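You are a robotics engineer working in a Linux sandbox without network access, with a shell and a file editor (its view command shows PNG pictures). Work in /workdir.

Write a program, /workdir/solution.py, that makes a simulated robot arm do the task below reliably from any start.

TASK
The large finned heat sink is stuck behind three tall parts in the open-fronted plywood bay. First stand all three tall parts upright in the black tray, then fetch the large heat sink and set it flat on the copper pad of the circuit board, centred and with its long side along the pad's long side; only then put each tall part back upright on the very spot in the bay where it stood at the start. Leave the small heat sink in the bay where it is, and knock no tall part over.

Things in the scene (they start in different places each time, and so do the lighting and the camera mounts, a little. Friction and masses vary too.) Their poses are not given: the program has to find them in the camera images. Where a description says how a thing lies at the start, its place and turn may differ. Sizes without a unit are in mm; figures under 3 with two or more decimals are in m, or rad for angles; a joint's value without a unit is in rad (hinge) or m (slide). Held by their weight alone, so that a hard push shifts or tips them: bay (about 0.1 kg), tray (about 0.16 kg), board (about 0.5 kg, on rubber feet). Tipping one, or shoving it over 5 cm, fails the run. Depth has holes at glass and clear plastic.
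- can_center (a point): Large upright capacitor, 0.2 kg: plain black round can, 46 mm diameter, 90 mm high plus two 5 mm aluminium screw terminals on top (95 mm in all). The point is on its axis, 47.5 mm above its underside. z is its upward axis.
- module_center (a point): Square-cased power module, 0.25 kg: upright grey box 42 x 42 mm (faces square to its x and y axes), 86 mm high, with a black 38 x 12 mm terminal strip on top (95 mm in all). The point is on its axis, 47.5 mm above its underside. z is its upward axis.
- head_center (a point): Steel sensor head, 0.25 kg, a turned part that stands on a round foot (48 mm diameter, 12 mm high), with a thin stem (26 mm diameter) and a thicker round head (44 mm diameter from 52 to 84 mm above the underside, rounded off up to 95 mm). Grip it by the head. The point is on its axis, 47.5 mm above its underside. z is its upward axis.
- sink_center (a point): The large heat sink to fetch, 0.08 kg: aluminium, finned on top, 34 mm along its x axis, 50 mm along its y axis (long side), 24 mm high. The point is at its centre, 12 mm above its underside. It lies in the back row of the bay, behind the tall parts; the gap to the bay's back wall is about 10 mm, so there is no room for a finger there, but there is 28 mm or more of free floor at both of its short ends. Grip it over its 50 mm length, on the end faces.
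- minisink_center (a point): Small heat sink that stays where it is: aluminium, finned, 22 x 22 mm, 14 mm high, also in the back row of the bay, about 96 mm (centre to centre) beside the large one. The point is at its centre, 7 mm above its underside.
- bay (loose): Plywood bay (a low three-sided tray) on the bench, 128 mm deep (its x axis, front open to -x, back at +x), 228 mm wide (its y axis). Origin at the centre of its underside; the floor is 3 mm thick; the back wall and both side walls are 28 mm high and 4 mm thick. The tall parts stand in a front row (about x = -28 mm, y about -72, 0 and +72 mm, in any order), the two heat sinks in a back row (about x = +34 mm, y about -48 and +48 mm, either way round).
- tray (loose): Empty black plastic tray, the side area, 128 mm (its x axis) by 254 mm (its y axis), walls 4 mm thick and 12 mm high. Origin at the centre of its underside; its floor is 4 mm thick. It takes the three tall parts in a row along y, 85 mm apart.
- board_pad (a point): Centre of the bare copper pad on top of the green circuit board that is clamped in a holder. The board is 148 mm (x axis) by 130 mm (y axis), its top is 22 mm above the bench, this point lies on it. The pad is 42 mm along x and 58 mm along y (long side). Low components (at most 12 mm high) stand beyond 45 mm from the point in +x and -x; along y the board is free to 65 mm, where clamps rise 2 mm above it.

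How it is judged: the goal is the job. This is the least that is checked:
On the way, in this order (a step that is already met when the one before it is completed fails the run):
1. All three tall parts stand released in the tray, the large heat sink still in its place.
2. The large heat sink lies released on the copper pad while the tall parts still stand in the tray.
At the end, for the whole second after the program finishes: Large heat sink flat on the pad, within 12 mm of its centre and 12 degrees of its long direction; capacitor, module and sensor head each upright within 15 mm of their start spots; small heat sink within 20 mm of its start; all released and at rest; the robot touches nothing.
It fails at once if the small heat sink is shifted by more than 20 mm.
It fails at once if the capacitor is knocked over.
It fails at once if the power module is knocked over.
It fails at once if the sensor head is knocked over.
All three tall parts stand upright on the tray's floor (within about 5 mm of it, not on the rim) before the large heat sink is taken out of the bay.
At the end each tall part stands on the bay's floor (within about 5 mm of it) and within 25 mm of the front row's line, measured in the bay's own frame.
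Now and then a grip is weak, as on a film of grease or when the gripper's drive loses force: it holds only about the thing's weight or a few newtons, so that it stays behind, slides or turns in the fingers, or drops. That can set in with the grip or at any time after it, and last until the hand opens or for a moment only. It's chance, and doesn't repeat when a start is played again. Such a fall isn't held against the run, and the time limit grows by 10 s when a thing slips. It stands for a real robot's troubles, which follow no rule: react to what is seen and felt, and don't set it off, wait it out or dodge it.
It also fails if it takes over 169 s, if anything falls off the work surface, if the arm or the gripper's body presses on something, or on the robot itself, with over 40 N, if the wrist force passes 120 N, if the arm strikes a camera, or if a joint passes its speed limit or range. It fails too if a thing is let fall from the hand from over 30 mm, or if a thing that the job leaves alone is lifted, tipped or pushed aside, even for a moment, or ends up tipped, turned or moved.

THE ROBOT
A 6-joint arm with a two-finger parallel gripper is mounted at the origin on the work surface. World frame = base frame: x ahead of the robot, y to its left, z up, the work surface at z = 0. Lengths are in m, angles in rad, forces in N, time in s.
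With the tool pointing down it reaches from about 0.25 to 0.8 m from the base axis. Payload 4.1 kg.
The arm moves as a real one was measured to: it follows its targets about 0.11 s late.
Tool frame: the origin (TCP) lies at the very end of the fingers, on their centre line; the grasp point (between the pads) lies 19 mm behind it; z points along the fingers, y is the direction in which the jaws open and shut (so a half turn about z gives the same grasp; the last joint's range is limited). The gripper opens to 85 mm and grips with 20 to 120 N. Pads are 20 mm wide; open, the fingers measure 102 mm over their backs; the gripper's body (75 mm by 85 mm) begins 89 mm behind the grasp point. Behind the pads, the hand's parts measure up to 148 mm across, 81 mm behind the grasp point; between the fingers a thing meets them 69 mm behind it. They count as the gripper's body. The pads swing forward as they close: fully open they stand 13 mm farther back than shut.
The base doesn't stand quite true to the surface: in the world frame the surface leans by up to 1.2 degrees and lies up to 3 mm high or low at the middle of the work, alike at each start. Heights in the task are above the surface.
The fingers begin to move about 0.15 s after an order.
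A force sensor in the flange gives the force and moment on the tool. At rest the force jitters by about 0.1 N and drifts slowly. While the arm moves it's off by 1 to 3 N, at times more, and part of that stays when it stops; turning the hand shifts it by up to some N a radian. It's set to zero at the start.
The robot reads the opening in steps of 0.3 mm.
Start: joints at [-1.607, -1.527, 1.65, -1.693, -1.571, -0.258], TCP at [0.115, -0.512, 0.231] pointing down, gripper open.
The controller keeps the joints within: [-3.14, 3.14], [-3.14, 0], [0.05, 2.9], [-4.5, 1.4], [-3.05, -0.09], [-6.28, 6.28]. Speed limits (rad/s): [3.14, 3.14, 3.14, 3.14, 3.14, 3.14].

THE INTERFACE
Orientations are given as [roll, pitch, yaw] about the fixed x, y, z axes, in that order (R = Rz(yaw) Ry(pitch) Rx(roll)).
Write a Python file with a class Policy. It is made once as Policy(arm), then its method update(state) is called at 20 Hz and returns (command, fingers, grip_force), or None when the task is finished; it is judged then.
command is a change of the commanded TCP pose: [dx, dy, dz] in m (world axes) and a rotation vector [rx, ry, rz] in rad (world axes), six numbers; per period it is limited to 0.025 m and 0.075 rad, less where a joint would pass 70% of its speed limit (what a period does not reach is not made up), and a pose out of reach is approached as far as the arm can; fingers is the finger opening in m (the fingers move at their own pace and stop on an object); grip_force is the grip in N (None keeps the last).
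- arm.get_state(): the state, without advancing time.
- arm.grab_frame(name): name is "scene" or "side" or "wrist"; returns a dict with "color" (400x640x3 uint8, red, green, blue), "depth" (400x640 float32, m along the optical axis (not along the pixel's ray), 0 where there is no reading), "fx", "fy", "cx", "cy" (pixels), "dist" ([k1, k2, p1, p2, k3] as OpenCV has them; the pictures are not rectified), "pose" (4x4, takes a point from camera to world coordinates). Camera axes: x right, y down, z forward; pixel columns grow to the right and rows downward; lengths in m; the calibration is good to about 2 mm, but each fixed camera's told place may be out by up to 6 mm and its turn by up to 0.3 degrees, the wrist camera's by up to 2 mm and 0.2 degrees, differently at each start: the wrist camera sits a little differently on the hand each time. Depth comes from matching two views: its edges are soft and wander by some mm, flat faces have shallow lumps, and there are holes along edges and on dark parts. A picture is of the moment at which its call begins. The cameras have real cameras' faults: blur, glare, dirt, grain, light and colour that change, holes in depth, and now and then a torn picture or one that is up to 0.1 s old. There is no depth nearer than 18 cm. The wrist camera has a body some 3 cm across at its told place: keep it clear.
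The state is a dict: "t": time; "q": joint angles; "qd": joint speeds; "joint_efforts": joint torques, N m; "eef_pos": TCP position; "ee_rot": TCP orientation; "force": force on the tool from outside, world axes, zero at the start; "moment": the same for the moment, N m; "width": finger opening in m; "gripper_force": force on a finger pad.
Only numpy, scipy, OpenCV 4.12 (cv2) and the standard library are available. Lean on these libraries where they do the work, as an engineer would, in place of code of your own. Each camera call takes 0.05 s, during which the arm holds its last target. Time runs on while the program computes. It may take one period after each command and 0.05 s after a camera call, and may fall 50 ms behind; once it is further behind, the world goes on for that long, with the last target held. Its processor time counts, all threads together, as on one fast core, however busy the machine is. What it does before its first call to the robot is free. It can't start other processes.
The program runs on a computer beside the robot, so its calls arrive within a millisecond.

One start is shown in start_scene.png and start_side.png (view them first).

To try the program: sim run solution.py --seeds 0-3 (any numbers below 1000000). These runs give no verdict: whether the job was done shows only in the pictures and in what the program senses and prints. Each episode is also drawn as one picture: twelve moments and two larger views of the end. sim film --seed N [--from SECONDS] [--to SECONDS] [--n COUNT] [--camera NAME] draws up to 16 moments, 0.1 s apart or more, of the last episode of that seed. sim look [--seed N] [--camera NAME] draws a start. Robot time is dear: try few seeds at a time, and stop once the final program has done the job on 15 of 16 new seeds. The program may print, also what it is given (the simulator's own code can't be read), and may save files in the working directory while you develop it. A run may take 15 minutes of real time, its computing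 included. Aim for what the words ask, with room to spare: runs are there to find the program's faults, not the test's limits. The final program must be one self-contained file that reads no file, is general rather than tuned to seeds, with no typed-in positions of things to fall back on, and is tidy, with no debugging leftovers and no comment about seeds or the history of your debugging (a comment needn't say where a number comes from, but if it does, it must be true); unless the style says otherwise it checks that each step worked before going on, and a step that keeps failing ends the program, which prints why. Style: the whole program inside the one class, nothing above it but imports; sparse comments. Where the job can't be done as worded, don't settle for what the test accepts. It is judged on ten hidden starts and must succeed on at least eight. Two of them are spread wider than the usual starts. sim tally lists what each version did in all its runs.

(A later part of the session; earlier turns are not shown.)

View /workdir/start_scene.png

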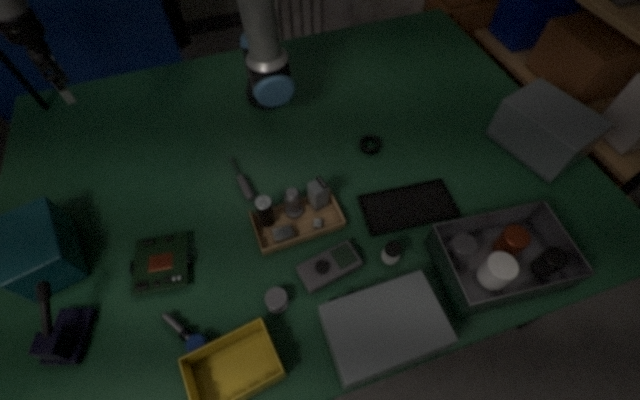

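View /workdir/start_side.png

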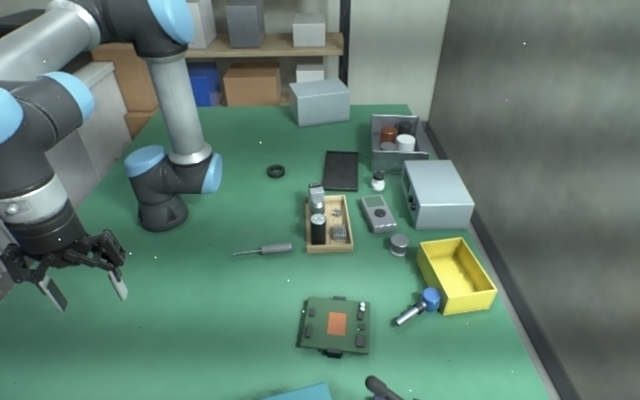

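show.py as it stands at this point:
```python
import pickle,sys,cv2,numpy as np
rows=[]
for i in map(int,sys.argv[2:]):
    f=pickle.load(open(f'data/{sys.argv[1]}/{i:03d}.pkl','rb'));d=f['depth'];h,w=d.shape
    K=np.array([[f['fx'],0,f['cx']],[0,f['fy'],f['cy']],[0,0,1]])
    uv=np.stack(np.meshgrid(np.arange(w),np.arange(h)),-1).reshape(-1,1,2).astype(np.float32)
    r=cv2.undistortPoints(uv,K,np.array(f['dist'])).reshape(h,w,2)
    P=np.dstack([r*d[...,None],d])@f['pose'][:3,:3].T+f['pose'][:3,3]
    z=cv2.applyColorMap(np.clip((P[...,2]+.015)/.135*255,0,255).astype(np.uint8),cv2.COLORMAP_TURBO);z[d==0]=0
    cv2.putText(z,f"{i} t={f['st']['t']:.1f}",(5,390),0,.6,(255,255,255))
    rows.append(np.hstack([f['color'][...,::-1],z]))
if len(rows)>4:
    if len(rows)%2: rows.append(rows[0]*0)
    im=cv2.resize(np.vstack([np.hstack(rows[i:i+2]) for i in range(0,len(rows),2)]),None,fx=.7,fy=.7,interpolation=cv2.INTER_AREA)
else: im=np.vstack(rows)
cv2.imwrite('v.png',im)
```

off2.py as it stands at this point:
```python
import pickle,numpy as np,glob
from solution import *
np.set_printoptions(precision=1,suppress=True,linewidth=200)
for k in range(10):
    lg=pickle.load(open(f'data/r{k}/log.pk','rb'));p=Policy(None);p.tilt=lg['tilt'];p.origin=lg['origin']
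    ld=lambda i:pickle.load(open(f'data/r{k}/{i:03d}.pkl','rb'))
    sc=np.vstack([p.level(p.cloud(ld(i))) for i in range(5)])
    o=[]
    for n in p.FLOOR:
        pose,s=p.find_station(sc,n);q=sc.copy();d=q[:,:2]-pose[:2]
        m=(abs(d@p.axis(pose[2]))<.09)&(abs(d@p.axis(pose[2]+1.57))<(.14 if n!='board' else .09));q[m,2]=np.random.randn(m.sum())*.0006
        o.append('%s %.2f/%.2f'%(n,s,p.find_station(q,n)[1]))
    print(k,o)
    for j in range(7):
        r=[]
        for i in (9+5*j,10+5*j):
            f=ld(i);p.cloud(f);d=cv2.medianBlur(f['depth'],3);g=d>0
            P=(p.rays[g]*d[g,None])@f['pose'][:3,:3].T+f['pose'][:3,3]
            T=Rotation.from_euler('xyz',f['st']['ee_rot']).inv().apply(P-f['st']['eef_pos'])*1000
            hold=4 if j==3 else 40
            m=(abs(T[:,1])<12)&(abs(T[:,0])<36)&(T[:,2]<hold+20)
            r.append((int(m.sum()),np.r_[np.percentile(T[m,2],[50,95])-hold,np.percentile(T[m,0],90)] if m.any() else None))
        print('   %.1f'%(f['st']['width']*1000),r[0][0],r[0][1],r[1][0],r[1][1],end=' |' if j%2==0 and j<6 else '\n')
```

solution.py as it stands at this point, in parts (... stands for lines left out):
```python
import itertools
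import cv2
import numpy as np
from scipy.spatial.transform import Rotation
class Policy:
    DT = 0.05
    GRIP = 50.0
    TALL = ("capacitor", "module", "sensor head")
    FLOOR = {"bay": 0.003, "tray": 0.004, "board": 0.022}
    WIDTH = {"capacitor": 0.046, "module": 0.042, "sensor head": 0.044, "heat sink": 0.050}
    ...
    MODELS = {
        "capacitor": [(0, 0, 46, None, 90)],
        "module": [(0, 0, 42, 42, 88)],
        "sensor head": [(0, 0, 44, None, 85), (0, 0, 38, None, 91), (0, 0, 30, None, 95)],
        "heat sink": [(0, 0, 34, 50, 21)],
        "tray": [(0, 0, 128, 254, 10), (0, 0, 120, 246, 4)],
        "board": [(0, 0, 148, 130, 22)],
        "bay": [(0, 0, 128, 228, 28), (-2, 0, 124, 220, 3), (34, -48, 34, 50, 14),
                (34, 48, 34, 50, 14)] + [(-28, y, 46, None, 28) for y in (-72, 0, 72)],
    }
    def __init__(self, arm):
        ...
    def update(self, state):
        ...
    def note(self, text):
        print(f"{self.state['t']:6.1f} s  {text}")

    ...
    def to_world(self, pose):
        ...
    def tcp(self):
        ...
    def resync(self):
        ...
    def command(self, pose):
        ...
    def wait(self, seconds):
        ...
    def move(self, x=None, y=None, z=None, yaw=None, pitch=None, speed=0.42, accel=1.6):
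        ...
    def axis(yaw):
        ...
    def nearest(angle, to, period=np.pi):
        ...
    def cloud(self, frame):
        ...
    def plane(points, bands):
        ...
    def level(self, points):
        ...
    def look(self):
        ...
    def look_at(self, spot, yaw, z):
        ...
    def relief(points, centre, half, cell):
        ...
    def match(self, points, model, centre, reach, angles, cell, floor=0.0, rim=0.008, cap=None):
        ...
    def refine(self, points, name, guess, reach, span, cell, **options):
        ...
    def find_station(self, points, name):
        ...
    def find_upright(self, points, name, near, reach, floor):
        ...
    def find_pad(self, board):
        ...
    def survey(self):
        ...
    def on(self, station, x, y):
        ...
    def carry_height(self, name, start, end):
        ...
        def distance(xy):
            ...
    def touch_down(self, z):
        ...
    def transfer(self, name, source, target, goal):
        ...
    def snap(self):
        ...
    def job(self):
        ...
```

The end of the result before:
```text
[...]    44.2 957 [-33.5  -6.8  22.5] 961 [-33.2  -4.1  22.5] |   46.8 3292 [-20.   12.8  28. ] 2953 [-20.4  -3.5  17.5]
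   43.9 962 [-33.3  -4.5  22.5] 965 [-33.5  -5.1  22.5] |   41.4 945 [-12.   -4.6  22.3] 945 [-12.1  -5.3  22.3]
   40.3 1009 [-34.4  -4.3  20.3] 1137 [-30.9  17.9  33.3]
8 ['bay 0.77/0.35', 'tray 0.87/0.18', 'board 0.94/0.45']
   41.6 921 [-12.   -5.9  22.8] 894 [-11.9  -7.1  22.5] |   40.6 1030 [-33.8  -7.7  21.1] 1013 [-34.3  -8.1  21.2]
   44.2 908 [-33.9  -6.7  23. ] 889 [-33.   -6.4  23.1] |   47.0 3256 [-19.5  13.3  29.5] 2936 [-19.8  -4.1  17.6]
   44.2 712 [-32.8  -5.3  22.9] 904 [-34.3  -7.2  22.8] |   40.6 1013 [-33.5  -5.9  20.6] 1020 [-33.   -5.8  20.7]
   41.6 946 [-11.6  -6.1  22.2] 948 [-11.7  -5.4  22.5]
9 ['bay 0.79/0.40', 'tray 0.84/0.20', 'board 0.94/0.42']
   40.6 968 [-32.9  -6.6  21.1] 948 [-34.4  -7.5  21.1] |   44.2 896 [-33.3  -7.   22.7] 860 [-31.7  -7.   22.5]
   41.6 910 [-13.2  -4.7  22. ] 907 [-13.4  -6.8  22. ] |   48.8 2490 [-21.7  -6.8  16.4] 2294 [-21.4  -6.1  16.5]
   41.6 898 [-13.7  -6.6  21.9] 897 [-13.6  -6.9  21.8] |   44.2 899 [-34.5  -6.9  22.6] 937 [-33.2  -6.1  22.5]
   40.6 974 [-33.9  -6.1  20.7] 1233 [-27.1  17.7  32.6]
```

```bash
cd /workdir; cp solution.py v1.py; cat > solution.py <<'E'
import itertools

import cv2
import numpy as np
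from scipy import ndimage
from scipy.spatial import cKDTree
from scipy.spatial.transform import Rotation


class Policy:
    """Parks the tall parts in the tray, sets the heat sink on the pad, then puts the parts back.

    Everything is found with the wrist camera and planned in the bench's frame. A spot is
    [x, y, yaw]; a hand pose is [x, y, z, yaw, pitch]. Steps are generators that yield commands.
    """

    DT = 0.05
    GRIP = 50.0
    CELL = 0.003
    HOVER = 0.15
    SINK = "heat sink"
    TALL = ("capacitor", "module", "sensor head")
    FLOOR = {"bay": 0.003, "tray": 0.004, "board": 0.022}
    WIDTH = {"capacitor": 0.046, "module": 0.042, "sensor head": 0.044, SINK: 0.050}
    # Height models in mm, painted in order: (x, y, length, width or None for a disc, height).
    MODELS = {
        "capacitor": [(0, 0, 46, None, 90)],
        "module": [(0, 0, 42, 42, 88)],
        "sensor head": [(0, 0, 44, None, 85), (0, 0, 38, None, 91), (0, 0, 30, None, 95)],
        SINK: [(0, 0, 34, 50, 21)],
        "tray": [(0, 0, 128, 254, 10), (0, 0, 120, 246, 4)],
        "board": [(0, 0, 148, 130, 22), (0, 0, 36, 148, 22)],
        "bay": [(0, 0, 128, 228, 28), (-2, 0, 124, 220, 3), (34, -48, 34, 50, 14), (34, 48, 34, 50, 14),
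                (-28, -72, 46, None, 28), (-28, 0, 46, None, 28), (-28, 72, 46, None, 28)],
    }
    CAP = {"bay": 0.028, "tray": 0.02, "board": 0.04, SINK: 0.03}

    def __init__(self, arm):
        self.arm = arm
        self.rays = None
        self.tilt, self.origin = Rotation.identity(), np.zeros(3)
        self.opening = 0.085
        self.station, self.at, self.under = {}, {}, {}
        self.upsets = 0
        self.steps = self.job()

    def update(self, state):
        self.state = state
        try:
            return next(self.steps, None)
        except RuntimeError as why:
            self.report(f"stopped: {why}")
            return None

    def report(self, text):
        print(f"{self.state['t']:6.1f} s  {text}")

    # ---- The job

    def job(self):
        yield from self.survey()
        pad = yield from self.find_pad()
        yield from self.find_parts()
        home = {name: self.at[name].copy() for name in self.TALL}
        bay, tray = self.station["bay"], self.station["tray"]

        # The nearest part goes to the farthest slot, so that none has to be lifted over another.
        order = sorted(self.TALL, key=lambda name: self.gap(home[name], tray))
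        slots = [np.r_[self.on(tray, 0, y), tray[2] + np.pi / 2] for y in (-0.083, 0, 0.083)]
        slots.sort(key=lambda slot: -self.gap(slot, bay))
        yield from self.arrange(dict(zip(order, slots)), "tray")
        yield from self.arrange({self.SINK: pad}, "board")
        yield from self.arrange({name: home[name] for name in reversed(order)}, "bay")
        self.report("done")

    def arrange(self, goals, station):
        """Brings each thing to its goal, and goes over them all again if anything went astray."""
        for _ in range(3):
            upsets = self.upsets
            for name, goal in goals.items():
                yield from self.bring(name, goal, self.FLOOR[station])
            if self.upsets == upsets or len(goals) == 1:
                self.report(f"{station}: {', '.join(goals)} in place")
                return
        raise RuntimeError(f"things keep going astray at the {station}")

    def bring(self, name, goal, landing):
        for tries_left in reversed(range(7)):
            upright = yield from self.locate(name)
            spot = self.at[name]
            square = name != self.SINK or abs(self.nearest(spot[2], goal[2]) - goal[2]) < 0.1
            if upright and square and self.gap(spot, goal) < 0.007 and abs(self.under[name] - landing) < 0.005:
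                return
            if not tries_left:
                raise RuntimeError(f"the {name} could not be put in its place")
            if upright or name == self.SINK:
                hold = 0.004 if name == self.SINK else 0.045
                yield from self.transfer(name, spot, hold, goal, landing, careful=not upright)
            else:
                yield from self.stand_up(name)

    # ---- Handling

    def transfer(self, name, spot, hold, goal, landing, careful=False):
        """Grips at spot, with the fingertips `hold` above the underside, and sets down at goal."""
        floor = self.under[name]
        self.opening = self.WIDTH[name] + 0.02
        yield from self.move(*spot[:2], max(0.125, floor + 0.12), self.nearest(spot[2], self.pose[3]))
        if careful:
            yield from self.move(z=floor + 0.065, speed=0.25)
            yield from self.feel_down(floor + hold, beyond=0)
        else:
            yield from self.move(z=floor + hold, speed=0.22)
        if not (yield from self.grasp(name)):
            self.report(f"no good grip on the {name}")
            return (yield from self.release(name))

        bow, height = self.route(name, goal)
        yield from self.move(z=height + hold, speed=0.15, stop=self.slipping)
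        sag = yield from self.sag(name, hold)
        if sag > 0.008 or self.slipping():
            self.report(f"the {name} slipped on lifting")
            landing = floor
        else:
            arrived = yield from self.carry(goal, bow, 0.27, self.slipping)
            sag = yield from self.sag(name, hold)
            if not arrived:
                self.report(f"the {name} slipped on the way")
                landing = yield from self.seek_rest(name, hold + sag, goal, landing)
        if not self.empty():
            yield from self.feel_down(landing + hold + sag)
        self.at[name], self.under[name] = self.pose[[0, 1, 3]], landing
        yield from self.release(name)

    def seek_rest(self, name, reach, goal, landing):
        """Takes a badly held thing to the nearest place to set it down; returns that place's height."""
        if self.empty():
            return self.ground(self.pose)
        rest = self.free_spot(name, self.pose, ((0.008, 0.042), (0.05, 0.085)))
        if self.gap(rest, self.pose) < 0.006:
            return self.ground(rest)
        if self.gap(goal, self.pose) > self.gap(rest, self.pose) + 0.05:
            goal, landing = np.r_[rest, self.pose[3]], self.ground(rest)
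        bow, height = self.route(name, goal)
        yield from self.move(z=max(self.pose[2], height + reach - 0.01), speed=0.1, stop=self.empty)
        yield from self.carry(goal, bow, 0.15, self.empty)
        yield from self.wait(0.2)
        return landing

    def stand_up(self, name):
        """Lays a fallen part on open bench, then turns it upright with the hand going from -45 to +45 degrees."""
        room = ((0.008, 0.085), (0.045, 0.19), (0.12, 0.3))
        lying = self.at[name]
        site = self.free_spot(name, lying, room)
        along = np.arctan2(site[1], site[0]) + np.pi / 2
        radius = self.WIDTH[name] / 2
        self.report(f"the {name} has fallen over")
        if self.gap(site, lying) > 0.03 or abs(self.nearest(lying[2], along) - along) > 0.4:
            for other in self.others(name):
                offset = self.at[other][:2] - lying[:2]
                if abs(offset @ self.axis(lying[2])) < 0.055 and self.gap(self.at[other], lying) < 0.09:
                    raise RuntimeError(f"the {name} lies too close to the {other} to be gripped")
            grip = np.r_[self.on(lying, -0.018 if name == "sensor head" else 0, 0), lying[2]]
            return (yield from self.transfer(name, grip, radius - 0.013, np.r_[site, along], 0.0, careful=True))

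        yaw = self.nearest(lying[2], -np.pi / 2) + np.pi / 2
        views = []
        for side in (-0.17, 0.17):
            views.append((yield from self.look_at(np.r_[self.on(lying, side, 0), yaw], 0.13)))
        lying = self.lying_pose(name, np.vstack(views), lying)
        yaw = self.nearest(lying[2], -np.pi / 4, 2 * np.pi)
        slant = np.sqrt(0.5)
        tip = np.r_[self.on(lying, -0.018 + 0.012 * slant, 0), self.under[name] + radius - 0.012 * slant]
        self.opening = self.WIDTH[name] + 0.025
        yield from self.move(*self.on(lying, -0.07, 0), 0.13, yaw, -np.pi / 4)
        yield from self.move(*(tip + 0.05 * np.r_[-self.axis(yaw), 1]), speed=0.2)
        yield from self.move(*tip, speed=0.1)
        if (yield from self.grasp(name)):
            yield from self.move(z=0.08, speed=0.15, stop=self.empty)
            yield from self.move(pitch=np.pi / 4, stop=self.empty)
            yield from self.wait(0.3)
            yield from self.feel_down(0.061, beyond=0.012)
            self.at[name] = np.r_[tip[:2] + 0.012 * slant * self.axis(yaw), self.nearest(yaw, -np.pi / 2)]
        yield from self.open_hand(name)
        back = 0.07 * np.r_[np.sin(self.pose[4]) * self.axis(yaw), np.cos(self.pose[4])]
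        yield from self.move(*(self.pose[:3] + back), speed=0.15)
        yield from self.move(z=self.HOVER, pitch=0)

    def grasp(self, name):
        yield from self.wait(0.05)
        self.opening = 0.0
        yield from self.wait(0.7)
        self.held = self.state["width"]
        return abs(self.held + 0.002 - self.WIDTH[name]) < 0.005 and not self.slipping()

    def open_hand(self, name):
        yield from self.wait(0.1)
        self.opening = self.WIDTH[name] + 0.02
        yield from self.wait(0.3)
        for _ in range(40):
            if self.state["width"] > self.opening - 0.002:
                break
            yield self.command(self.pose)

    def release(self, name):
        yield from self.open_hand(name)
        yield from self.move(z=max(self.pose[2], self.under[name] + 0.125), speed=0.3)

    def empty(self):
        return self.state["width"] < 0.008

    def slipping(self):
        return self.state["width"] < self.held - 0.002 or self.state["gripper_force"] < 0.7 * self.GRIP

    def carry(self, goal, bow, speed, trouble):
        calm = np.array(self.state["moment"][:2])

        def stop():
            return trouble() or np.linalg.norm(self.state["moment"][:2] - calm) > 0.6

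        yaw = self.nearest(goal[2], self.pose[3])
        return (yield from self.move(*goal[:2], yaw=yaw, speed=speed, accel=1.0, bow=bow, stop=stop))

    def feel_down(self, z, beyond=0.006):
        """Lowers until something is touched. A weak grip feels nothing, hence the limit."""
        forces = []
        for _ in range(3):
            yield self.command(self.pose)
            forces.append(self.state["force"][2])
        while self.pose[2] > z - beyond:
            if self.state["force"][2] - np.mean(forces) > 4.5:
                yield self.command(np.r_[self.pose[:2], self.tcp()[2], self.pose[3:]])
                return
            speed = 0.04 if self.pose[2] > z + 0.005 else 0.01
            yield self.command(self.pose - [0, 0, speed * self.DT, 0, 0])

    def sag(self, name, hold):
        """How far the thing in the hand reaches below where it should."""
        points = yield from self.look(0.2, fingers=True)
        offset = points[:, :2] - self.pose[:2]
        strip = (abs(offset @ self.axis(self.pose[3])) < 0.034) & (abs(offset @ self.axis(self.pose[3] + np.pi / 2)) < 0.012)
        points = points[strip]
        points = points[points[:, 2] > self.lookup(ndimage.maximum_filter(self.obstacles(name), 5), points) + 0.004]
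        if len(points) < 100:
            return 0.0
        return max(0.0, self.pose[2] - hold - np.percentile(points[:, 2], 5) + 0.004)

    # ---- Planning on the height map

    def others(self, name):
        return [other for other in self.TALL if other != name]

    def lookup(self, heights, points):
        index = np.round((points[..., :2] - self.grid[0, 0]) / self.CELL).astype(int)
        return heights[tuple(np.clip(index, 0, np.array(heights.shape) - 1).T)]

    def ground(self, spot):
        return max(0.0, float(np.median(self.bench[self.disc(spot, 0.015)])) - 0.001)

    def disc(self, spot, radius):
        return np.hypot(self.grid[..., 0] - spot[0], self.grid[..., 1] - spot[1]) < radius

    def obstacles(self, name, tall=True):
        heights = self.bench.copy()
        for other, spot in self.at.items():
            if other != name and (tall or other == self.SINK):
                heights[self.disc(spot, 0.032)] = self.under[other] + (0.024 if other == self.SINK else 0.095)
        return heights

    def free_spot(self, name, near, room):
        """The nearest spot that keeps, for each (height, distance), that far from anything higher."""
        heights = self.obstacles(name)
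        reach = np.linalg.norm(self.grid, axis=2)
        free = (reach > 0.31) & (reach < 0.72) & (self.grid[..., 0] > 0.22) & (abs(self.grid[..., 1]) < 0.5)
        for height, distance in room:
            free &= ndimage.distance_transform_edt(heights < height) * self.CELL > distance
        if not free.any():
            raise RuntimeError(f"no free room on the bench for the {name}")
        return self.grid[free][np.argmin(np.linalg.norm(self.grid[free] - near[:2], axis=1))]

    def route(self, name, goal):
        """Picks the sideways bow that allows a low carry; returns it and the underside's height."""
        heights = self.obstacles(name, tall=False)
        cells, tops = self.grid[heights > 0.028], heights[heights > 0.028]
        room = 0.075 if name in self.TALL and self.pose[2] > self.under[name] + 0.03 else 0.11
        options = []
        for bow in (0, -0.04, 0.04, -0.09, 0.09, -0.14, 0.14, -0.19, 0.19):
            path = self.arc(self.pose[:2], goal[:2], bow, np.linspace(0, 1, 80)[:, None])
            if bow and np.linalg.norm(path, axis=1).min() < 0.29:
                continue
            distance = cKDTree(path).query(cells, distance_upper_bound=0.09)[0]
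            top = np.max(tops - np.select([distance < 0.042, distance < 0.09], [0, 0.05], 1), initial=0.03)
            for other in self.others(name):
                distance = np.linalg.norm(path - self.at[other][:2], axis=1)
                if distance.min() < min(room, distance[0] - 0.002, distance[-1] - 0.002):
                    top = max(top, self.under[other] + 0.095)
            options.append((top + 0.1 * abs(bow), bow, top + 0.025))
        return min(options)[1:]

    # ---- Finding things

    def sweep(self, x):
        clouds = []
        for y in np.linspace(-0.39, 0.45, 5)[::1 if self.pose[1] < 0 else -1]:
            yield from self.move(x, y, 0.33, -np.pi / 2)
            yield from self.wait(0.3)
            clouds.append(self.cloud())
        return clouds

    def survey(self):
        self.sent = np.array(self.state["eef_pos"]), Rotation.from_euler("xyz", self.state["ee_rot"])
        self.pose = np.r_[self.state["eef_pos"], self.state["ee_rot"][2], 0]
        clouds = yield from self.sweep(0.46)
        a, b, c = self.plane(np.vstack(clouds), (0.02, 0.008, 0.004, 0.003, 0.002, 0.002))
        self.tilt = Rotation.align_vectors([[-a, -b, 1]], [[0, 0, 1]])[0]
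        self.origin = np.array([0, 0, c])
        self.pose[:3] = self.tcp()
        for last_try in (False, True):
            points = np.vstack([self.level(cloud) for cloud in clouds])
            fits = {name: self.fit_station(points, name) for name in self.FLOOR}
            missing = [name for name, least in (("bay", 0.55), ("tray", 0.4), ("board", 0.65)) if fits[name][1] < least]
            if not missing:
                break
            if last_try:
                raise RuntimeError(f"cannot find the {' or the '.join(missing)}")
            clouds += yield from self.sweep(0.54)
        self.station = {name: spot for name, (spot, _) in fits.items()}
        heights, corner = self.relief(points, np.array([0.5, 0]), (0.39, 0.66), self.CELL)
        self.bench = np.maximum(heights, 0)
        self.grid = corner + np.moveaxis(np.indices(heights.shape), 0, -1) * self.CELL

    def find_pad(self):
        board = self.station["board"]
        for shift in (0, 0.07, -0.07):
            yield from self.look_at(np.r_[board[:2] + [shift, 0], -np.pi / 2], 0.17)
            pad = self.outline_pad(board)
            if pad is not None:
                return pad
        self.report("the copper does not stand out, so the pad is taken from the board's outline")
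        return board

    def find_parts(self):
        bay, floor = self.station["bay"], self.FLOOR["bay"]
        for shift in (0, 0.03, -0.03):
            points = yield from self.look_at(np.r_[self.on(bay, 0, shift), self.nearest(bay[2], 0)], 0.19)
            fits = [{name: self.fit_upright(points, name, self.on(bay, -0.028, y), 0.022, floor) for name in self.TALL}
                    for y in (-0.072, 0, 0.072)]
            found = max(({name: fit[name] for name, fit in zip(order, fits)} for order in itertools.permutations(self.TALL)),
                        key=lambda choice: sum(score for _, score in choice.values()))
            found[self.SINK] = max((self.fit_upright(points, self.SINK, self.on(bay, 0.034, y), 0.02, floor)
                                    for y in (-0.048, 0.048)), key=lambda fit: fit[1])
            if all(self.convincing(name, score) for name, (_, score) in found.items()):
                break
        else:
            raise RuntimeError("cannot make out the parts in the bay")
        for name, (spot, _) in found.items():
            self.at[name], self.under[name] = spot, floor
            self.bench[self.disc(spot, 0.04 if name in self.TALL else 0.033) & self.inside(bay, name)] = floor
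        for name in self.at:
            self.at[name][2] = self.grip_yaw(name, self.at[name], bay[2] + np.pi / 2)

    def inside(self, bay, name):
        """Map cells that a thing in the bay can have marked, which the walls are not."""
        offset = self.grid - bay[:2]
        clear = (offset @ self.axis(bay[2]) < 0.056) & (abs(offset @ self.axis(bay[2] + np.pi / 2)) < 0.106)
        return clear | ((self.bench > 0.032) & (name in self.TALL))

    def grip_yaw(self, name, spot, row):
        """The hand's yaw for an upright thing: the jaws keep out of the row that its neighbours form."""
        if name == self.SINK:
            return self.nearest(spot[2], -np.pi / 8)
        offset = min((self.at[other][:2] - spot[:2] for other in self.others(name)), key=np.linalg.norm)
        if np.linalg.norm(offset) < 0.11:
            row = np.arctan2(offset[1], offset[0])
        return self.nearest(self.nearest(spot[2], row, np.pi / 2) if name == "module" else row, -np.pi / 2)

    def locate(self, name):
        """Brings self.at and self.under up to date for one thing; returns whether it is upright."""
        for attempt in range(4):
            spot = self.at[name]
            view = np.r_[spot[:2], self.nearest(spot[2], -np.pi / 3)]
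            points = yield from self.look_at(view, self.HOVER + 0.015 * attempt)
            fit, score = self.fit_upright(points, name, spot, 0.016, self.under[name])
            if self.convincing(name, score):
                self.at[name] = np.r_[fit[:2], self.grip_yaw(name, fit, view[2])]
                return True
            self.upsets += 1
            stray = self.find_stray(points, name)
            if stray is None:
                stray = self.find_stray((yield from self.look_at(view, 0.33)), name)
            if stray is None:
                clouds = yield from self.sweep(0.46)
                stray = self.find_stray(np.vstack([self.level(cloud) for cloud in clouds]), name)
            if stray is None:
                break
            self.at[name], top = stray
            self.under[name] = self.ground(self.at[name])
            if self.gap(self.at[name], spot) < 0.025:
                if name == self.SINK and attempt:
                    self.under[name] = max(self.under[name], top - 0.026)
                    return False
                if name in self.TALL and top - self.under[name] < 0.075:
                    self.under[name] = max(self.under[name], top - self.WIDTH[name] - 0.004)
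                    self.at[name] = self.lying_pose(name, points, self.at[name])
                    return False
        raise RuntimeError(f"cannot find the {name}")

    def find_stray(self, points, name):
        """The nearest new lump of about the right size on the height map, and the height of its top."""
        heights = self.relief(points, np.array([0.5, 0]), (0.39, 0.66), self.CELL)[0]
        known = self.obstacles(name)
        new = (heights > known + 0.012) & (heights > ndimage.maximum_filter(known, 5) + 0.004) & (heights < 0.14)
        labels, count = ndimage.label(ndimage.binary_opening(ndimage.binary_closing(new, iterations=2), iterations=2))
        lumps = []
        for label in range(1, count + 1):
            cells = labels == label
            centre, sides, angle = cv2.minAreaRect((self.grid[cells] * 1000).astype(np.float32))
            if cells.sum() * self.CELL ** 2 > 0.0007 and min(sides) < 65 and max(sides) < 115:
                long_side = np.radians(angle) + (np.pi / 2 if sides[1] > sides[0] else 0)
                spot = np.r_[np.array(centre) / 1000, long_side + (np.pi / 2 if name == self.SINK else 0)]
                lumps.append((spot, float(np.percentile(heights[cells], 75))))
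        return min(lumps, key=lambda lump: self.gap(lump[0], self.at[name]), default=None)

    def lying_pose(self, name, points, spot):
        """Turns the yaw of a lying part so that it points from its top to its underside."""
        offset = points - np.r_[spot[:2], self.under[name] + self.WIDTH[name] / 2]
        along, across = offset[:, :2] @ self.axis(spot[2]), offset[:, :2] @ self.axis(spot[2] + np.pi / 2)
        radial = np.hypot(across, offset[:, 2])
        stem = along[(radial < 0.017) & (abs(along) < 0.035)]
        flip = len(stem) > 0 and stem.mean() < 0
        return spot + [0, 0, np.pi * flip]

    def outline_pad(self, board):
        """Rectifies the last picture onto the board's top, at 1 mm a pixel, and outlines the copper."""
        pose, half, size = self.frame["pose"], 55, 111
        grid = (np.indices((size, size)).reshape(2, -1).T - half) / 1000 + board[:2]
        world = self.tilt.apply(np.c_[grid, np.full(len(grid), self.FLOOR["board"])]) + self.origin
        pixels = cv2.projectPoints((world - pose[:3, 3]) @ pose[:3, :3], np.zeros(3), np.zeros(3), *self.lens)[0]
        view = cv2.remap(self.frame["color"], pixels.reshape(size, size, 2).astype(np.float32), None, cv2.INTER_LINEAR)
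        redness = cv2.medianBlur(cv2.cvtColor(view, cv2.COLOR_RGB2LAB)[..., 1].T.copy(), 5)
        copper = cv2.threshold(redness, 0, 1, cv2.THRESH_BINARY | cv2.THRESH_OTSU)[1]
        for outline in cv2.findContours(copper, cv2.RETR_EXTERNAL, cv2.CHAIN_APPROX_NONE)[0]:
            centre, (a, b), angle = cv2.minAreaRect(outline)
            if abs(min(a, b) - 42) < 5 and abs(max(a, b) - 58) < 5:
                return np.r_[board[:2] + (np.array(centre) - half) / 1000, np.radians(angle) + (a > b) * np.pi / 2]
        return None

    # ---- Model fitting

    def convincing(self, name, score):
        return score > (0.58 if name == self.SINK else 0.72)

    def fit_station(self, points, name):
        angles = np.radians(np.arange(0, 360 if name == "bay" else 180, 5))
        spot, _ = self.match(points, name, np.array([0.5, 0]), (0.26, 0.56), angles, 0.005, 0.0, 0.008)
        return self.match(points, name, spot, 0.012, spot[2] + np.linspace(-0.07, 0.07, 13), 0.002, 0.0, 0.008)

    def fit_upright(self, points, name, near, reach, floor):
        points = points[(abs(points[:, :2] - near[:2]) < reach + 0.05).all(axis=1)]
        if name in self.TALL:
            points[points[:, 2] < floor + 0.055, 2] = 0
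        angles = np.radians(np.arange(0, {"module": 90, self.SINK: 180}.get(name, 1), 6))
        spot, _ = self.match(points, name, near, reach, angles, 0.002, floor, 0.005)
        angles = spot[2] + np.radians(np.arange(-5, 6) if len(angles) > 1 else [0])
        return self.match(points, name, spot, 0.004, angles, 0.001, floor, 0.005)

    def match(self, points, name, near, reach, angles, cell, floor, rim):
        """Least-squares fit of a height model; returns the spot and a score that is 1 if perfect."""
        model = self.MODELS[name]
        radius = int((np.hypot(model[0][2], model[0][3] or 0) / 2000 + rim) / cell) + 2
        heights, corner = self.relief(points, near, np.asarray(reach) + radius * cell, cell)
        seen = (heights > -0.5).astype(np.float32)
        heights = (np.clip(heights - floor, 0, self.CAP.get(name, 0.1)) * 1000 * seen).astype(np.float32)
        x, y = (np.indices((2 * radius + 1,) * 2) - radius) * cell * 1000
        best = np.zeros(3), -np.inf
        for angle in angles:
            u, v = x * np.cos(angle) + y * np.sin(angle), y * np.cos(angle) - x * np.sin(angle)
            template, weight = np.zeros((2, *u.shape), np.float32)
            for cu, cv, length, width, height in model:
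                if width is None:
                    outside = np.hypot(u - cu, v - cv) - length / 2
                else:
                    outside = np.maximum(abs(u - cu) - length / 2, abs(v - cv) - width / 2)
                template += np.clip(0.5 - outside / (1000 * cell), 0, 1) * (height - template)
                weight[outside < rim * 1000] = 1
            square, cross, energy = (cv2.matchTemplate(image, kernel, cv2.TM_CCORR) for image, kernel in
                                     ((heights ** 2, weight), (heights, template), (seen, template ** 2)))
            score = (2 * cross - square) / (0.75 * energy + 0.25 * np.sum(template ** 2))
            peak = np.unravel_index(np.argmax(score), score.shape)
            if score[peak] > best[1]:
                best = np.r_[corner + (np.array(peak) + radius) * cell, angle], float(score[peak])
        return best

    @staticmethod
    def relief(points, centre, half, cell):
        """Highest point in each cell (-1 where there is none), and the first cell's position."""
        count = (2 * np.round(np.broadcast_to(half, 2) / cell) + 1).astype(int)
        corner = centre[:2] - count // 2 * cell
        index = np.round((points[:, :2] - corner) / cell).astype(int)
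        inside = ((index >= 0) & (index < count)).all(axis=1)
        heights = np.full(count, -1, np.float32)
        np.maximum.at(heights, tuple(index[inside].T), points[inside, 2].astype(np.float32))
        return heights, corner

    # ---- Camera

    def look_at(self, spot, z):
        """Puts the camera, which sits ahead of the fingers, about over the spot."""
        yield from self.move(*self.on(spot, -0.06, 0), z, spot[2])
        return (yield from self.look(0.3))

    def look(self, settle, fingers=False):
        yield from self.wait(settle)
        return self.level(self.cloud(fingers))

    def cloud(self, fingers=False):
        frame = self.frame = self.arm.grab_frame("wrist")
        depth = cv2.medianBlur(frame["depth"], 3)
        if self.rays is None:
            matrix = np.array([[frame["fx"], 0, frame["cx"]], [0, frame["fy"], frame["cy"]], [0, 0, 1]])
            self.lens = matrix, np.array(frame["dist"])
            pixels = np.indices(depth.shape, np.float32)[::-1].reshape(2, -1).T
            flat = cv2.undistortPoints(pixels[:, None].copy(), *self.lens)[:, 0]
            self.rays = np.c_[flat, np.ones(len(flat))].reshape(*depth.shape, 3)
        square = np.ones((3, 3), np.uint8)
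        good = (depth > 0) & (cv2.morphologyEx(depth, cv2.MORPH_GRADIENT, square) < 0.02)
        if not fingers:
            good &= cv2.dilate(((depth > 0) & (depth < 0.195)).astype(np.uint8), square, iterations=3) == 0
        return (self.rays[good] * depth[good, None]) @ frame["pose"][:3, :3].T + frame["pose"][:3, 3]

    def level(self, points):
        """World points to the bench's frame, with heights taken from the bench seen among them."""
        points = (points - self.origin) @ self.tilt.as_matrix()
        fit = self.plane(points, (0.007, 0.004, 0.0025, 0.0018, 0.0015, 0.0015))
        points[:, 2] -= points[:, :2] @ fit[:2] + fit[2]
        return points

    @staticmethod
    def plane(points, bands):
        points = points[::11]
        rows = np.c_[points[:, :2], np.ones(len(points))]
        fit = np.zeros(3)
        for band in bands:
            near = abs(rows @ fit - points[:, 2]) < band
            if near.sum() > 300:
                fit = np.linalg.lstsq(rows[near], points[near, 2], rcond=None)[0]
        return fit

    # ---- Motion

    def tcp(self):
        return self.tilt.inv().apply(self.state["eef_pos"] - self.origin)

    def command(self, pose):
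        self.pose = np.array(pose, float)
        point = self.tilt.apply(self.pose[:3]) + self.origin
        turn = self.tilt * Rotation.from_euler("xyz", [np.pi, self.pose[4], self.pose[3]])
        change = np.r_[point - self.sent[0], (turn * self.sent[1].inv()).as_rotvec()]
        self.sent = point, turn
        return change, self.opening, self.GRIP

    def wait(self, seconds):
        for _ in range(round(seconds / self.DT)):
            yield self.command(self.pose)

    def move(self, x=None, y=None, z=None, yaw=None, pitch=None, speed=0.42, accel=1.6, bow=0.0, stop=None):
        """Moves smoothly; brakes and returns False as soon as stop() is true."""
        start = self.pose
        goal = np.array([old if new is None else new for old, new in zip(start, (x, y, z, yaw, pitch))])
        far = np.hypot(np.linalg.norm((goal - start)[:3]), 2.3 * bow)
        turn = np.linalg.norm((goal - start)[3:])
        time = max(1.5 * far / speed, np.sqrt(6 * far / accel), 1.5 * turn / 1.3, np.sqrt(turn), self.DT)
        for u in np.linspace(0, 1, int(np.ceil(time / self.DT)) + 1)[1:]:
            u = u * u * (3 - 2 * u)
            pose = np.r_[self.arc(start[:2], goal[:2], bow, u), start[2:] + (goal - start)[2:] * u]
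            step = pose - self.pose
            yield self.command(pose)
            if stop and stop():
                for share in (0.7, 0.45, 0.2):
                    yield self.command(self.pose + share * step)
                return False
        return True

    @staticmethod
    def arc(start, end, bow, u):
        way = end - start
        side = np.array([-way[1], way[0]]) / max(np.linalg.norm(way), 1e-9)
        return start + way * u + side * bow * 4 * u * (1 - u)

    @staticmethod
    def axis(yaw):
        return np.array([np.cos(yaw), np.sin(yaw)])

    def on(self, spot, x, y):
        return spot[:2] + x * self.axis(spot[2]) + y * self.axis(spot[2] + np.pi / 2)

    @staticmethod
    def gap(a, b):
        return float(np.linalg.norm(a[:2] - b[:2]))

    @staticmethod
    def nearest(angle, to, period=np.pi):
        return to + (angle - to + period / 2) % period - period / 2
E
cat > tail.py <<'E'

import pickle, os
Base=Policy
np.set_printoptions(precision=3,suppress=True)
class Arm:
    def __init__(s,a,p): s.a=a;s.p=p;s.fr=[]
    def get_state(s): return s.a.get_state()
    def grab_frame(s,n):
        st=s.p.state;f=s.a.grab_frame(n);g=dict(f);g['st']=st;g['name']=n;g['tp']=s.p.pose.copy();s.fr.append(g);return f
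class Policy(Base):
    def __init__(s,arm):
        s.log=[];Base.__init__(s,Arm(arm,s));s.saved=0;s.fn='data/r%d'%len([f for f in os.listdir('data') if f[0]=='r']);os.mkdir(s.fn);print(s.fn)
        s.n=0;s.t0=None;s.calls=[];s.inj=list(INJECT)
    def save(s):
        for i,f in enumerate(s.arm.fr): pickle.dump(f,open(s.fn+'/%03d.pkl'%i,'wb'))
        pickle.dump(dict(log=np.array(s.log),tilt=s.tilt,origin=s.origin,calls=s.calls,bench=getattr(s,'bench',0)),open(s.fn+'/log.pk','wb'))
    def locate(s,name):
        r=yield from Base.locate(s,name);s.report(f'  loc {name} {r} {s.at[name]} {s.under[name]:.3f} sc {s.sc:.2f} f{len(s.arm.fr)-1}');return r
    def convincing(s,n,sc): s.sc=sc;return Base.convincing(s,n,sc)
    def sag(s,*a):
        r=yield from Base.sag(s,*a)
        if r>0.003: s.report(f'  sag {r:.4f} f{len(s.arm.fr)-1}')
        return r
    def route(s,*a):
        r=Base.route(s,*a)
        if r[0] or r[1]>.06: s.report(f'  route {np.array(r)}')
        return r
    def lying_pose(s,name,points,spot,*a):
        r=Base.lying_pose(s,name,points,spot,*a);s.calls.append((name,points[np.linalg.norm(points[:,:2]-spot[:2],axis=1)<.09],spot.copy(),s.under[name],len(s.arm.fr)-1));s.report(f'  lying {spot} {r} f{len(s.arm.fr)-1}');return r
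    def grasp(s,name):
        r=yield from Base.grasp(s,name);s.n+=1
        for i in s.inj:
            if i[0]==name and i[1]==[c[0] for c in s.calls if len(c)==1].count(name): s.t0=(s.state['t']+i[2],i[3],i[4])
        s.calls.append((name,))
        return r
    def update(s,st):
        try: r=Base.update(s,st)
        except BaseException: s.save();raise
        if r is not None and s.t0 and s.t0[0]<st['t']<s.t0[0]+s.t0[1] and s.opening==0:
            r=(r[0],s.WIDTH[[c[0] for c in s.calls if len(c)==1][-1]]+s.t0[2],r[2])
        s.log.append(np.r_[st['t'],s.tcp(),s.pose,st['force'],st['moment'],st['width'],st['gripper_force'],s.opening])
        if r is None or (st['t']>167 and not s.saved): s.saved=1;s.save()
        return r
E
cat > go.sh <<'E'
#!/bin/bash
# go.sh seed "inject list"   entries: (name, nth grasp, delay, duration, extra opening)
(cat solution.py; echo "INJECT=${2:-[]}"; cat tail.py) > dev.py; sim run dev.py --seeds $1
E
chmod +x go.sh; ./go.sh 8
```

```text
seed 8: ran (16.4 s, 1.5 s of it while the program computed)
  peaks (forces smoothed over 0.04 s; joint_speed as a share of its limit): {'wrist_N': 1.44, 'joint_speed': 0.31}
  printed:
    data/r10
      14.8 s  stopped: cannot make out the parts in the bay
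seed 8 drawn, picture: /workdir/pics/film_20_8.png
1 run
```

```bash
cd /workdir; cat > off3.py <<'E'
import pickle,numpy as np,sys
from solution import *
np.set_printoptions(precision=3,suppress=True,linewidth=200)
k=sys.argv[1]
lg=pickle.load(open(f'data/{k}/log.pk','rb'))
ld=lambda i:pickle.load(open(f'data/{k}/{i:03d}.pkl','rb'))
class A:
    def grab_frame(s,n): return ld(s.i)
a=A();p=Policy(a);p.tilt=lg['tilt'];p.origin=lg['origin']
def pts(i): a.i=i;return p.level(p.cloud())
sc=np.vstack([pts(i) for i in range(5)])
for n in p.FLOOR: print(p.fit_station(sc,n))
bay=p.fit_station(sc,'bay')[0];P=pts(6)
for y in (-.072,0,.072): print([p.fit_upright(P,n,p.on(bay,-.028,y),.022,.003) for n in p.TALL])
for y in (-.048,.048): print(p.fit_upright(P,p.SINK,p.on(bay,.034,y),.02,.003))
E
python3 off3.py r10; python3 show.py r10 6 7
```

View /workdir/v.png

```text
(array([0.415, 0.285, 3.241]), 0.6311978697776794)
(array([ 0.457, -0.007, -0.047]), 0.7308571934700012)
(array([ 0.578, -0.295,  2.967]), 0.9650315642356873)
[(array([0.434, 0.359, 0.   ]), 0.9301552772521973), (array([0.434, 0.358, 0.768]), 0.8675180077552795), (array([0.434, 0.358, 0.   ]), 0.962994396686554)]
[(array([0.443, 0.289, 0.   ]), 0.9024664163589478), (array([0.443, 0.289, 0.349]), 0.9722679257392883), (array([0.444, 0.289, 0.   ]), 0.8816866278648376)]
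[(array([0.448, 0.219, 0.   ]), 0.9795089960098267), (array([0.448, 0.218, 1.414]), 0.9009110331535339), (array([0.448, 0.219, 0.   ]), 0.9621064066886902)]
(array([0.4  , 0.326, 0.925]), 0.005447882693260908)
(array([0.362, 0.25 , 0.   ]), 0.3753921687602997)
```

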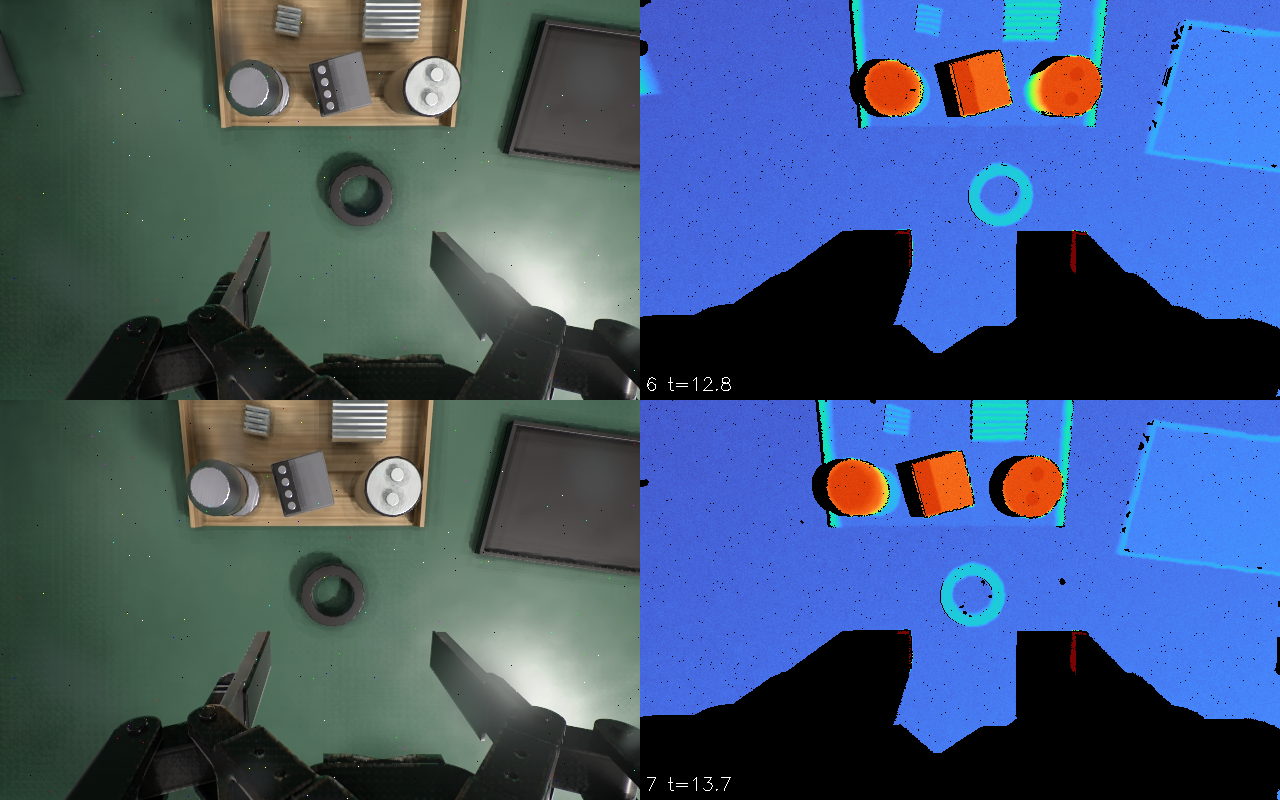

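```bash
cd /workdir; python3 - <<'E'
s=open('solution.py').read()
a=s.index("    def fit_station");b=s.index("    def fit_upright")
s=s[:a]+'''    def fit_station(self, points, name):
        """Refines the best coarse fit of each quarter turn, as the coarse fit cannot tell them apart."""
        fits = []
        for quarter in range(4 if name == "bay" else 2):
            angles = np.radians(np.arange(-44, 46, 4) + 90 * quarter)
            spot, _ = self.match(points, name, np.array([0.5, 0]), (0.26, 0.56), angles, 0.004, 0.0, 0.008)
            fits.append(self.match(points, name, spot, 0.014, spot[2] + np.linspace(-0.07, 0.07, 13), 0.002, 0.0, 0.008))
        return max(fits, key=lambda fit: fit[1])

'''+s[b:]
open('solution.py','w').write(s)
E
cat > off4.py <<'E'
import pickle,numpy as np,sys,time
from solution import *
np.set_printoptions(precision=3,suppress=True,linewidth=200)
for k in range(11):
    lg=pickle.load(open(f'data/r{k}/log.pk','rb'))
    class A:
        def grab_frame(s,n): return pickle.load(open(f'data/r{k}/{s.i:03d}.pkl','rb'))
    a=A();p=Policy(a);p.tilt=lg['tilt'];p.origin=lg['origin']
    def pts(i): a.i=i;return p.level(p.cloud())
    sc=np.vstack([pts(i) for i in range(5)]);t=time.process_time()
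    r=[p.fit_station(sc,n) for n in p.FLOOR];t=time.process_time()-t
    # rotated scene
    th=.3*k+.5;c=np.array([.5,0]);R=np.array([[np.cos(th),-np.sin(th)],[np.sin(th),np.cos(th)]]);o=[]
    for n,(s,_) in zip(p.FLOOR,r):
        q=sc.copy();q[:,:2]=(q[:,:2]-s[:2])@R.T+c;s2,f=p.fit_station(q,n);o.append(np.r_[p.gap(s2,c),p.nearest(s2[2]-s[2]-th,0,np.pi*(1+(n=='bay'))),f])
    print(k,[np.r_[s,f] for s,f in r],round(t,1),np.array(o).ravel())
E
python3 off4.py | sed 's/array//g'; ./go.sh 8
```

```text
0 [([ 0.528,  0.294, -0.151,  0.819]), ([ 0.548, -0.292, -0.14 ,  0.831]), ([ 0.418, -0.072, -0.244,  0.96 ])] 1.7 [0.    0.    0.818 0.002 0.    0.843 0.    0.    0.959]
1 [([ 0.49 , -0.326,  0.023,  0.82 ]), ([ 0.532, -0.038, -0.105,  0.8  ]), ([0.546, 0.34 , 0.012, 0.967])] 1.7 [0.002 0.003 0.825 0.002 0.003 0.807 0.    0.003 0.966]
2 [([ 0.448,  0.368, -0.151,  0.804]), ([ 0.42 , -0.236, -0.093,  0.847]), ([ 0.524,  0.   , -0.023,  0.963])] 1.6 [ 0.     0.005  0.799  0.    -0.006  0.841  0.     0.005  0.964]
3 [([ 0.526,  0.056, -0.081,  0.804]), ([ 0.578,  0.35 , -0.14 ,  0.812]), ([ 0.414, -0.272, -0.186,  0.959])] 1.6 [ 0.     0.008  0.799  0.    -0.004  0.804  0.     0.008  0.96 ]
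4 [([ 0.478,  0.044, -0.035,  0.811]), ([ 0.468,  0.35 , -0.058,  0.834]), ([ 0.572, -0.252,  0.244,  0.966])] 1.7 [ 0.    -0.001  0.809  0.     0.01   0.836  0.    -0.001  0.966]
5 [([ 0.546, -0.07 , -0.093,  0.765]), ([ 0.51 , -0.356,  0.093,  0.866]), ([ 0.484,  0.302, -0.151,  0.965])] 1.7 [ 0.     0.001  0.767  0.     0.001  0.858  0.    -0.01   0.963]
6 [([0.474, 0.29 , 0.093, 0.793]), ([ 0.456, -0.024, -0.046,  0.813]), ([ 0.578, -0.296, -0.175,  0.966])] 1.7 [0.    0.004 0.787 0.002 0.004 0.778 0.    0.004 0.965]
7 [([0.508, 0.014, 0.093, 0.793]), ([ 0.554, -0.27 ,  0.128,  0.822]), ([ 0.568,  0.314, -0.303,  0.964])] 1.7 [ 0.     0.006  0.782  0.    -0.005  0.816  0.    -0.005  0.963]
8 [([ 0.5  , -0.042, -0.128,  0.769]), ([ 0.504, -0.364,  0.105,  0.86 ]), ([ 0.532,  0.372, -0.116,  0.963])] 1.7 [ 0.    -0.003  0.764  0.    -0.003  0.852  0.002  0.009  0.965]
9 [([ 0.508,  0.37 , -0.163,  0.786]), ([ 0.564,  0.074, -0.116,  0.834]), ([ 0.448, -0.17 ,  0.012,  0.961])] 1.7 [ 0.002 -0.     0.784  0.    -0.     0.837  0.    -0.012  0.962]
10 [([0.474, 0.29 , 0.093, 0.793]), ([ 0.456, -0.024, -0.046,  0.813]), ([ 0.578, -0.296, -0.175,  0.966])] 1.7 [0.    0.002 0.787 0.    0.002 0.805 0.    0.002 0.965]
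seed 8: ran (88.98 s, 2.08 s of it while the program computed)
  peaks (forces smoothed over 0.04 s; joint_speed as a share of its limit): {'wrist_N': 15.01, 'joint_speed': 0.6}
  printed:
    data/r11
      16.2 s    loc capacitor True [ 0.45   0.22  -1.489] 0.003 sc 0.98 f7
      24.6 s    loc capacitor True [ 0.452 -0.108 -1.617] 0.004 sc 0.98 f10
      26.4 s    loc module True [ 0.445  0.289 -1.222] 0.003 sc 0.96 f11
      34.8 s    loc module True [ 0.456 -0.024 -1.571] 0.004 sc 0.97 f14
      36.5 s    loc sensor head True [ 0.435  0.36  -1.416] 0.003 sc 0.97 f15
      44.8 s    loc sensor head True [ 0.461  0.059 -1.629] 0.004 sc 0.97 f18
      44.8 s  tray: capacitor, module, sensor head in place
      47.1 s    loc heat sink True [0.509 0.245 0.105] 0.003 sc 0.80 f19
      49.3 s    route [0.09  0.068]
      57.2 s    loc heat sink True [ 0.579 -0.295 -0.175] 0.022 sc 0.81 f22
      57.2 s  board: heat sink in place
      59.3 s    loc sensor head True [ 0.461  0.059 -1.629] 0.004 sc 0.97 f23
      67.5 s    loc sensor head True [ 0.434  0.358 -1.416] 0.003 sc 0.98 f26
      69.2 s    loc module True [ 0.456 -0.024 -1.588] 0.004 sc 0.96 f27
      77.5 s    loc module True [ 0.444  0.289 -1.274] 0.003 sc 0.96 f30
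      79.3 s    loc capacitor True [ 0.452 -0.108 -1.617] 0.004 sc 0.97 f31
      87.6 s    loc capacitor True [ 0.449  0.219 -1.504] 0.003 sc 0.98 f34
      87.6 s  bay: sensor head, module, capacitor in place
      87.6 s  done
seed 8 drawn, picture: /workdir/pics/film_21_8.png
1 run
```

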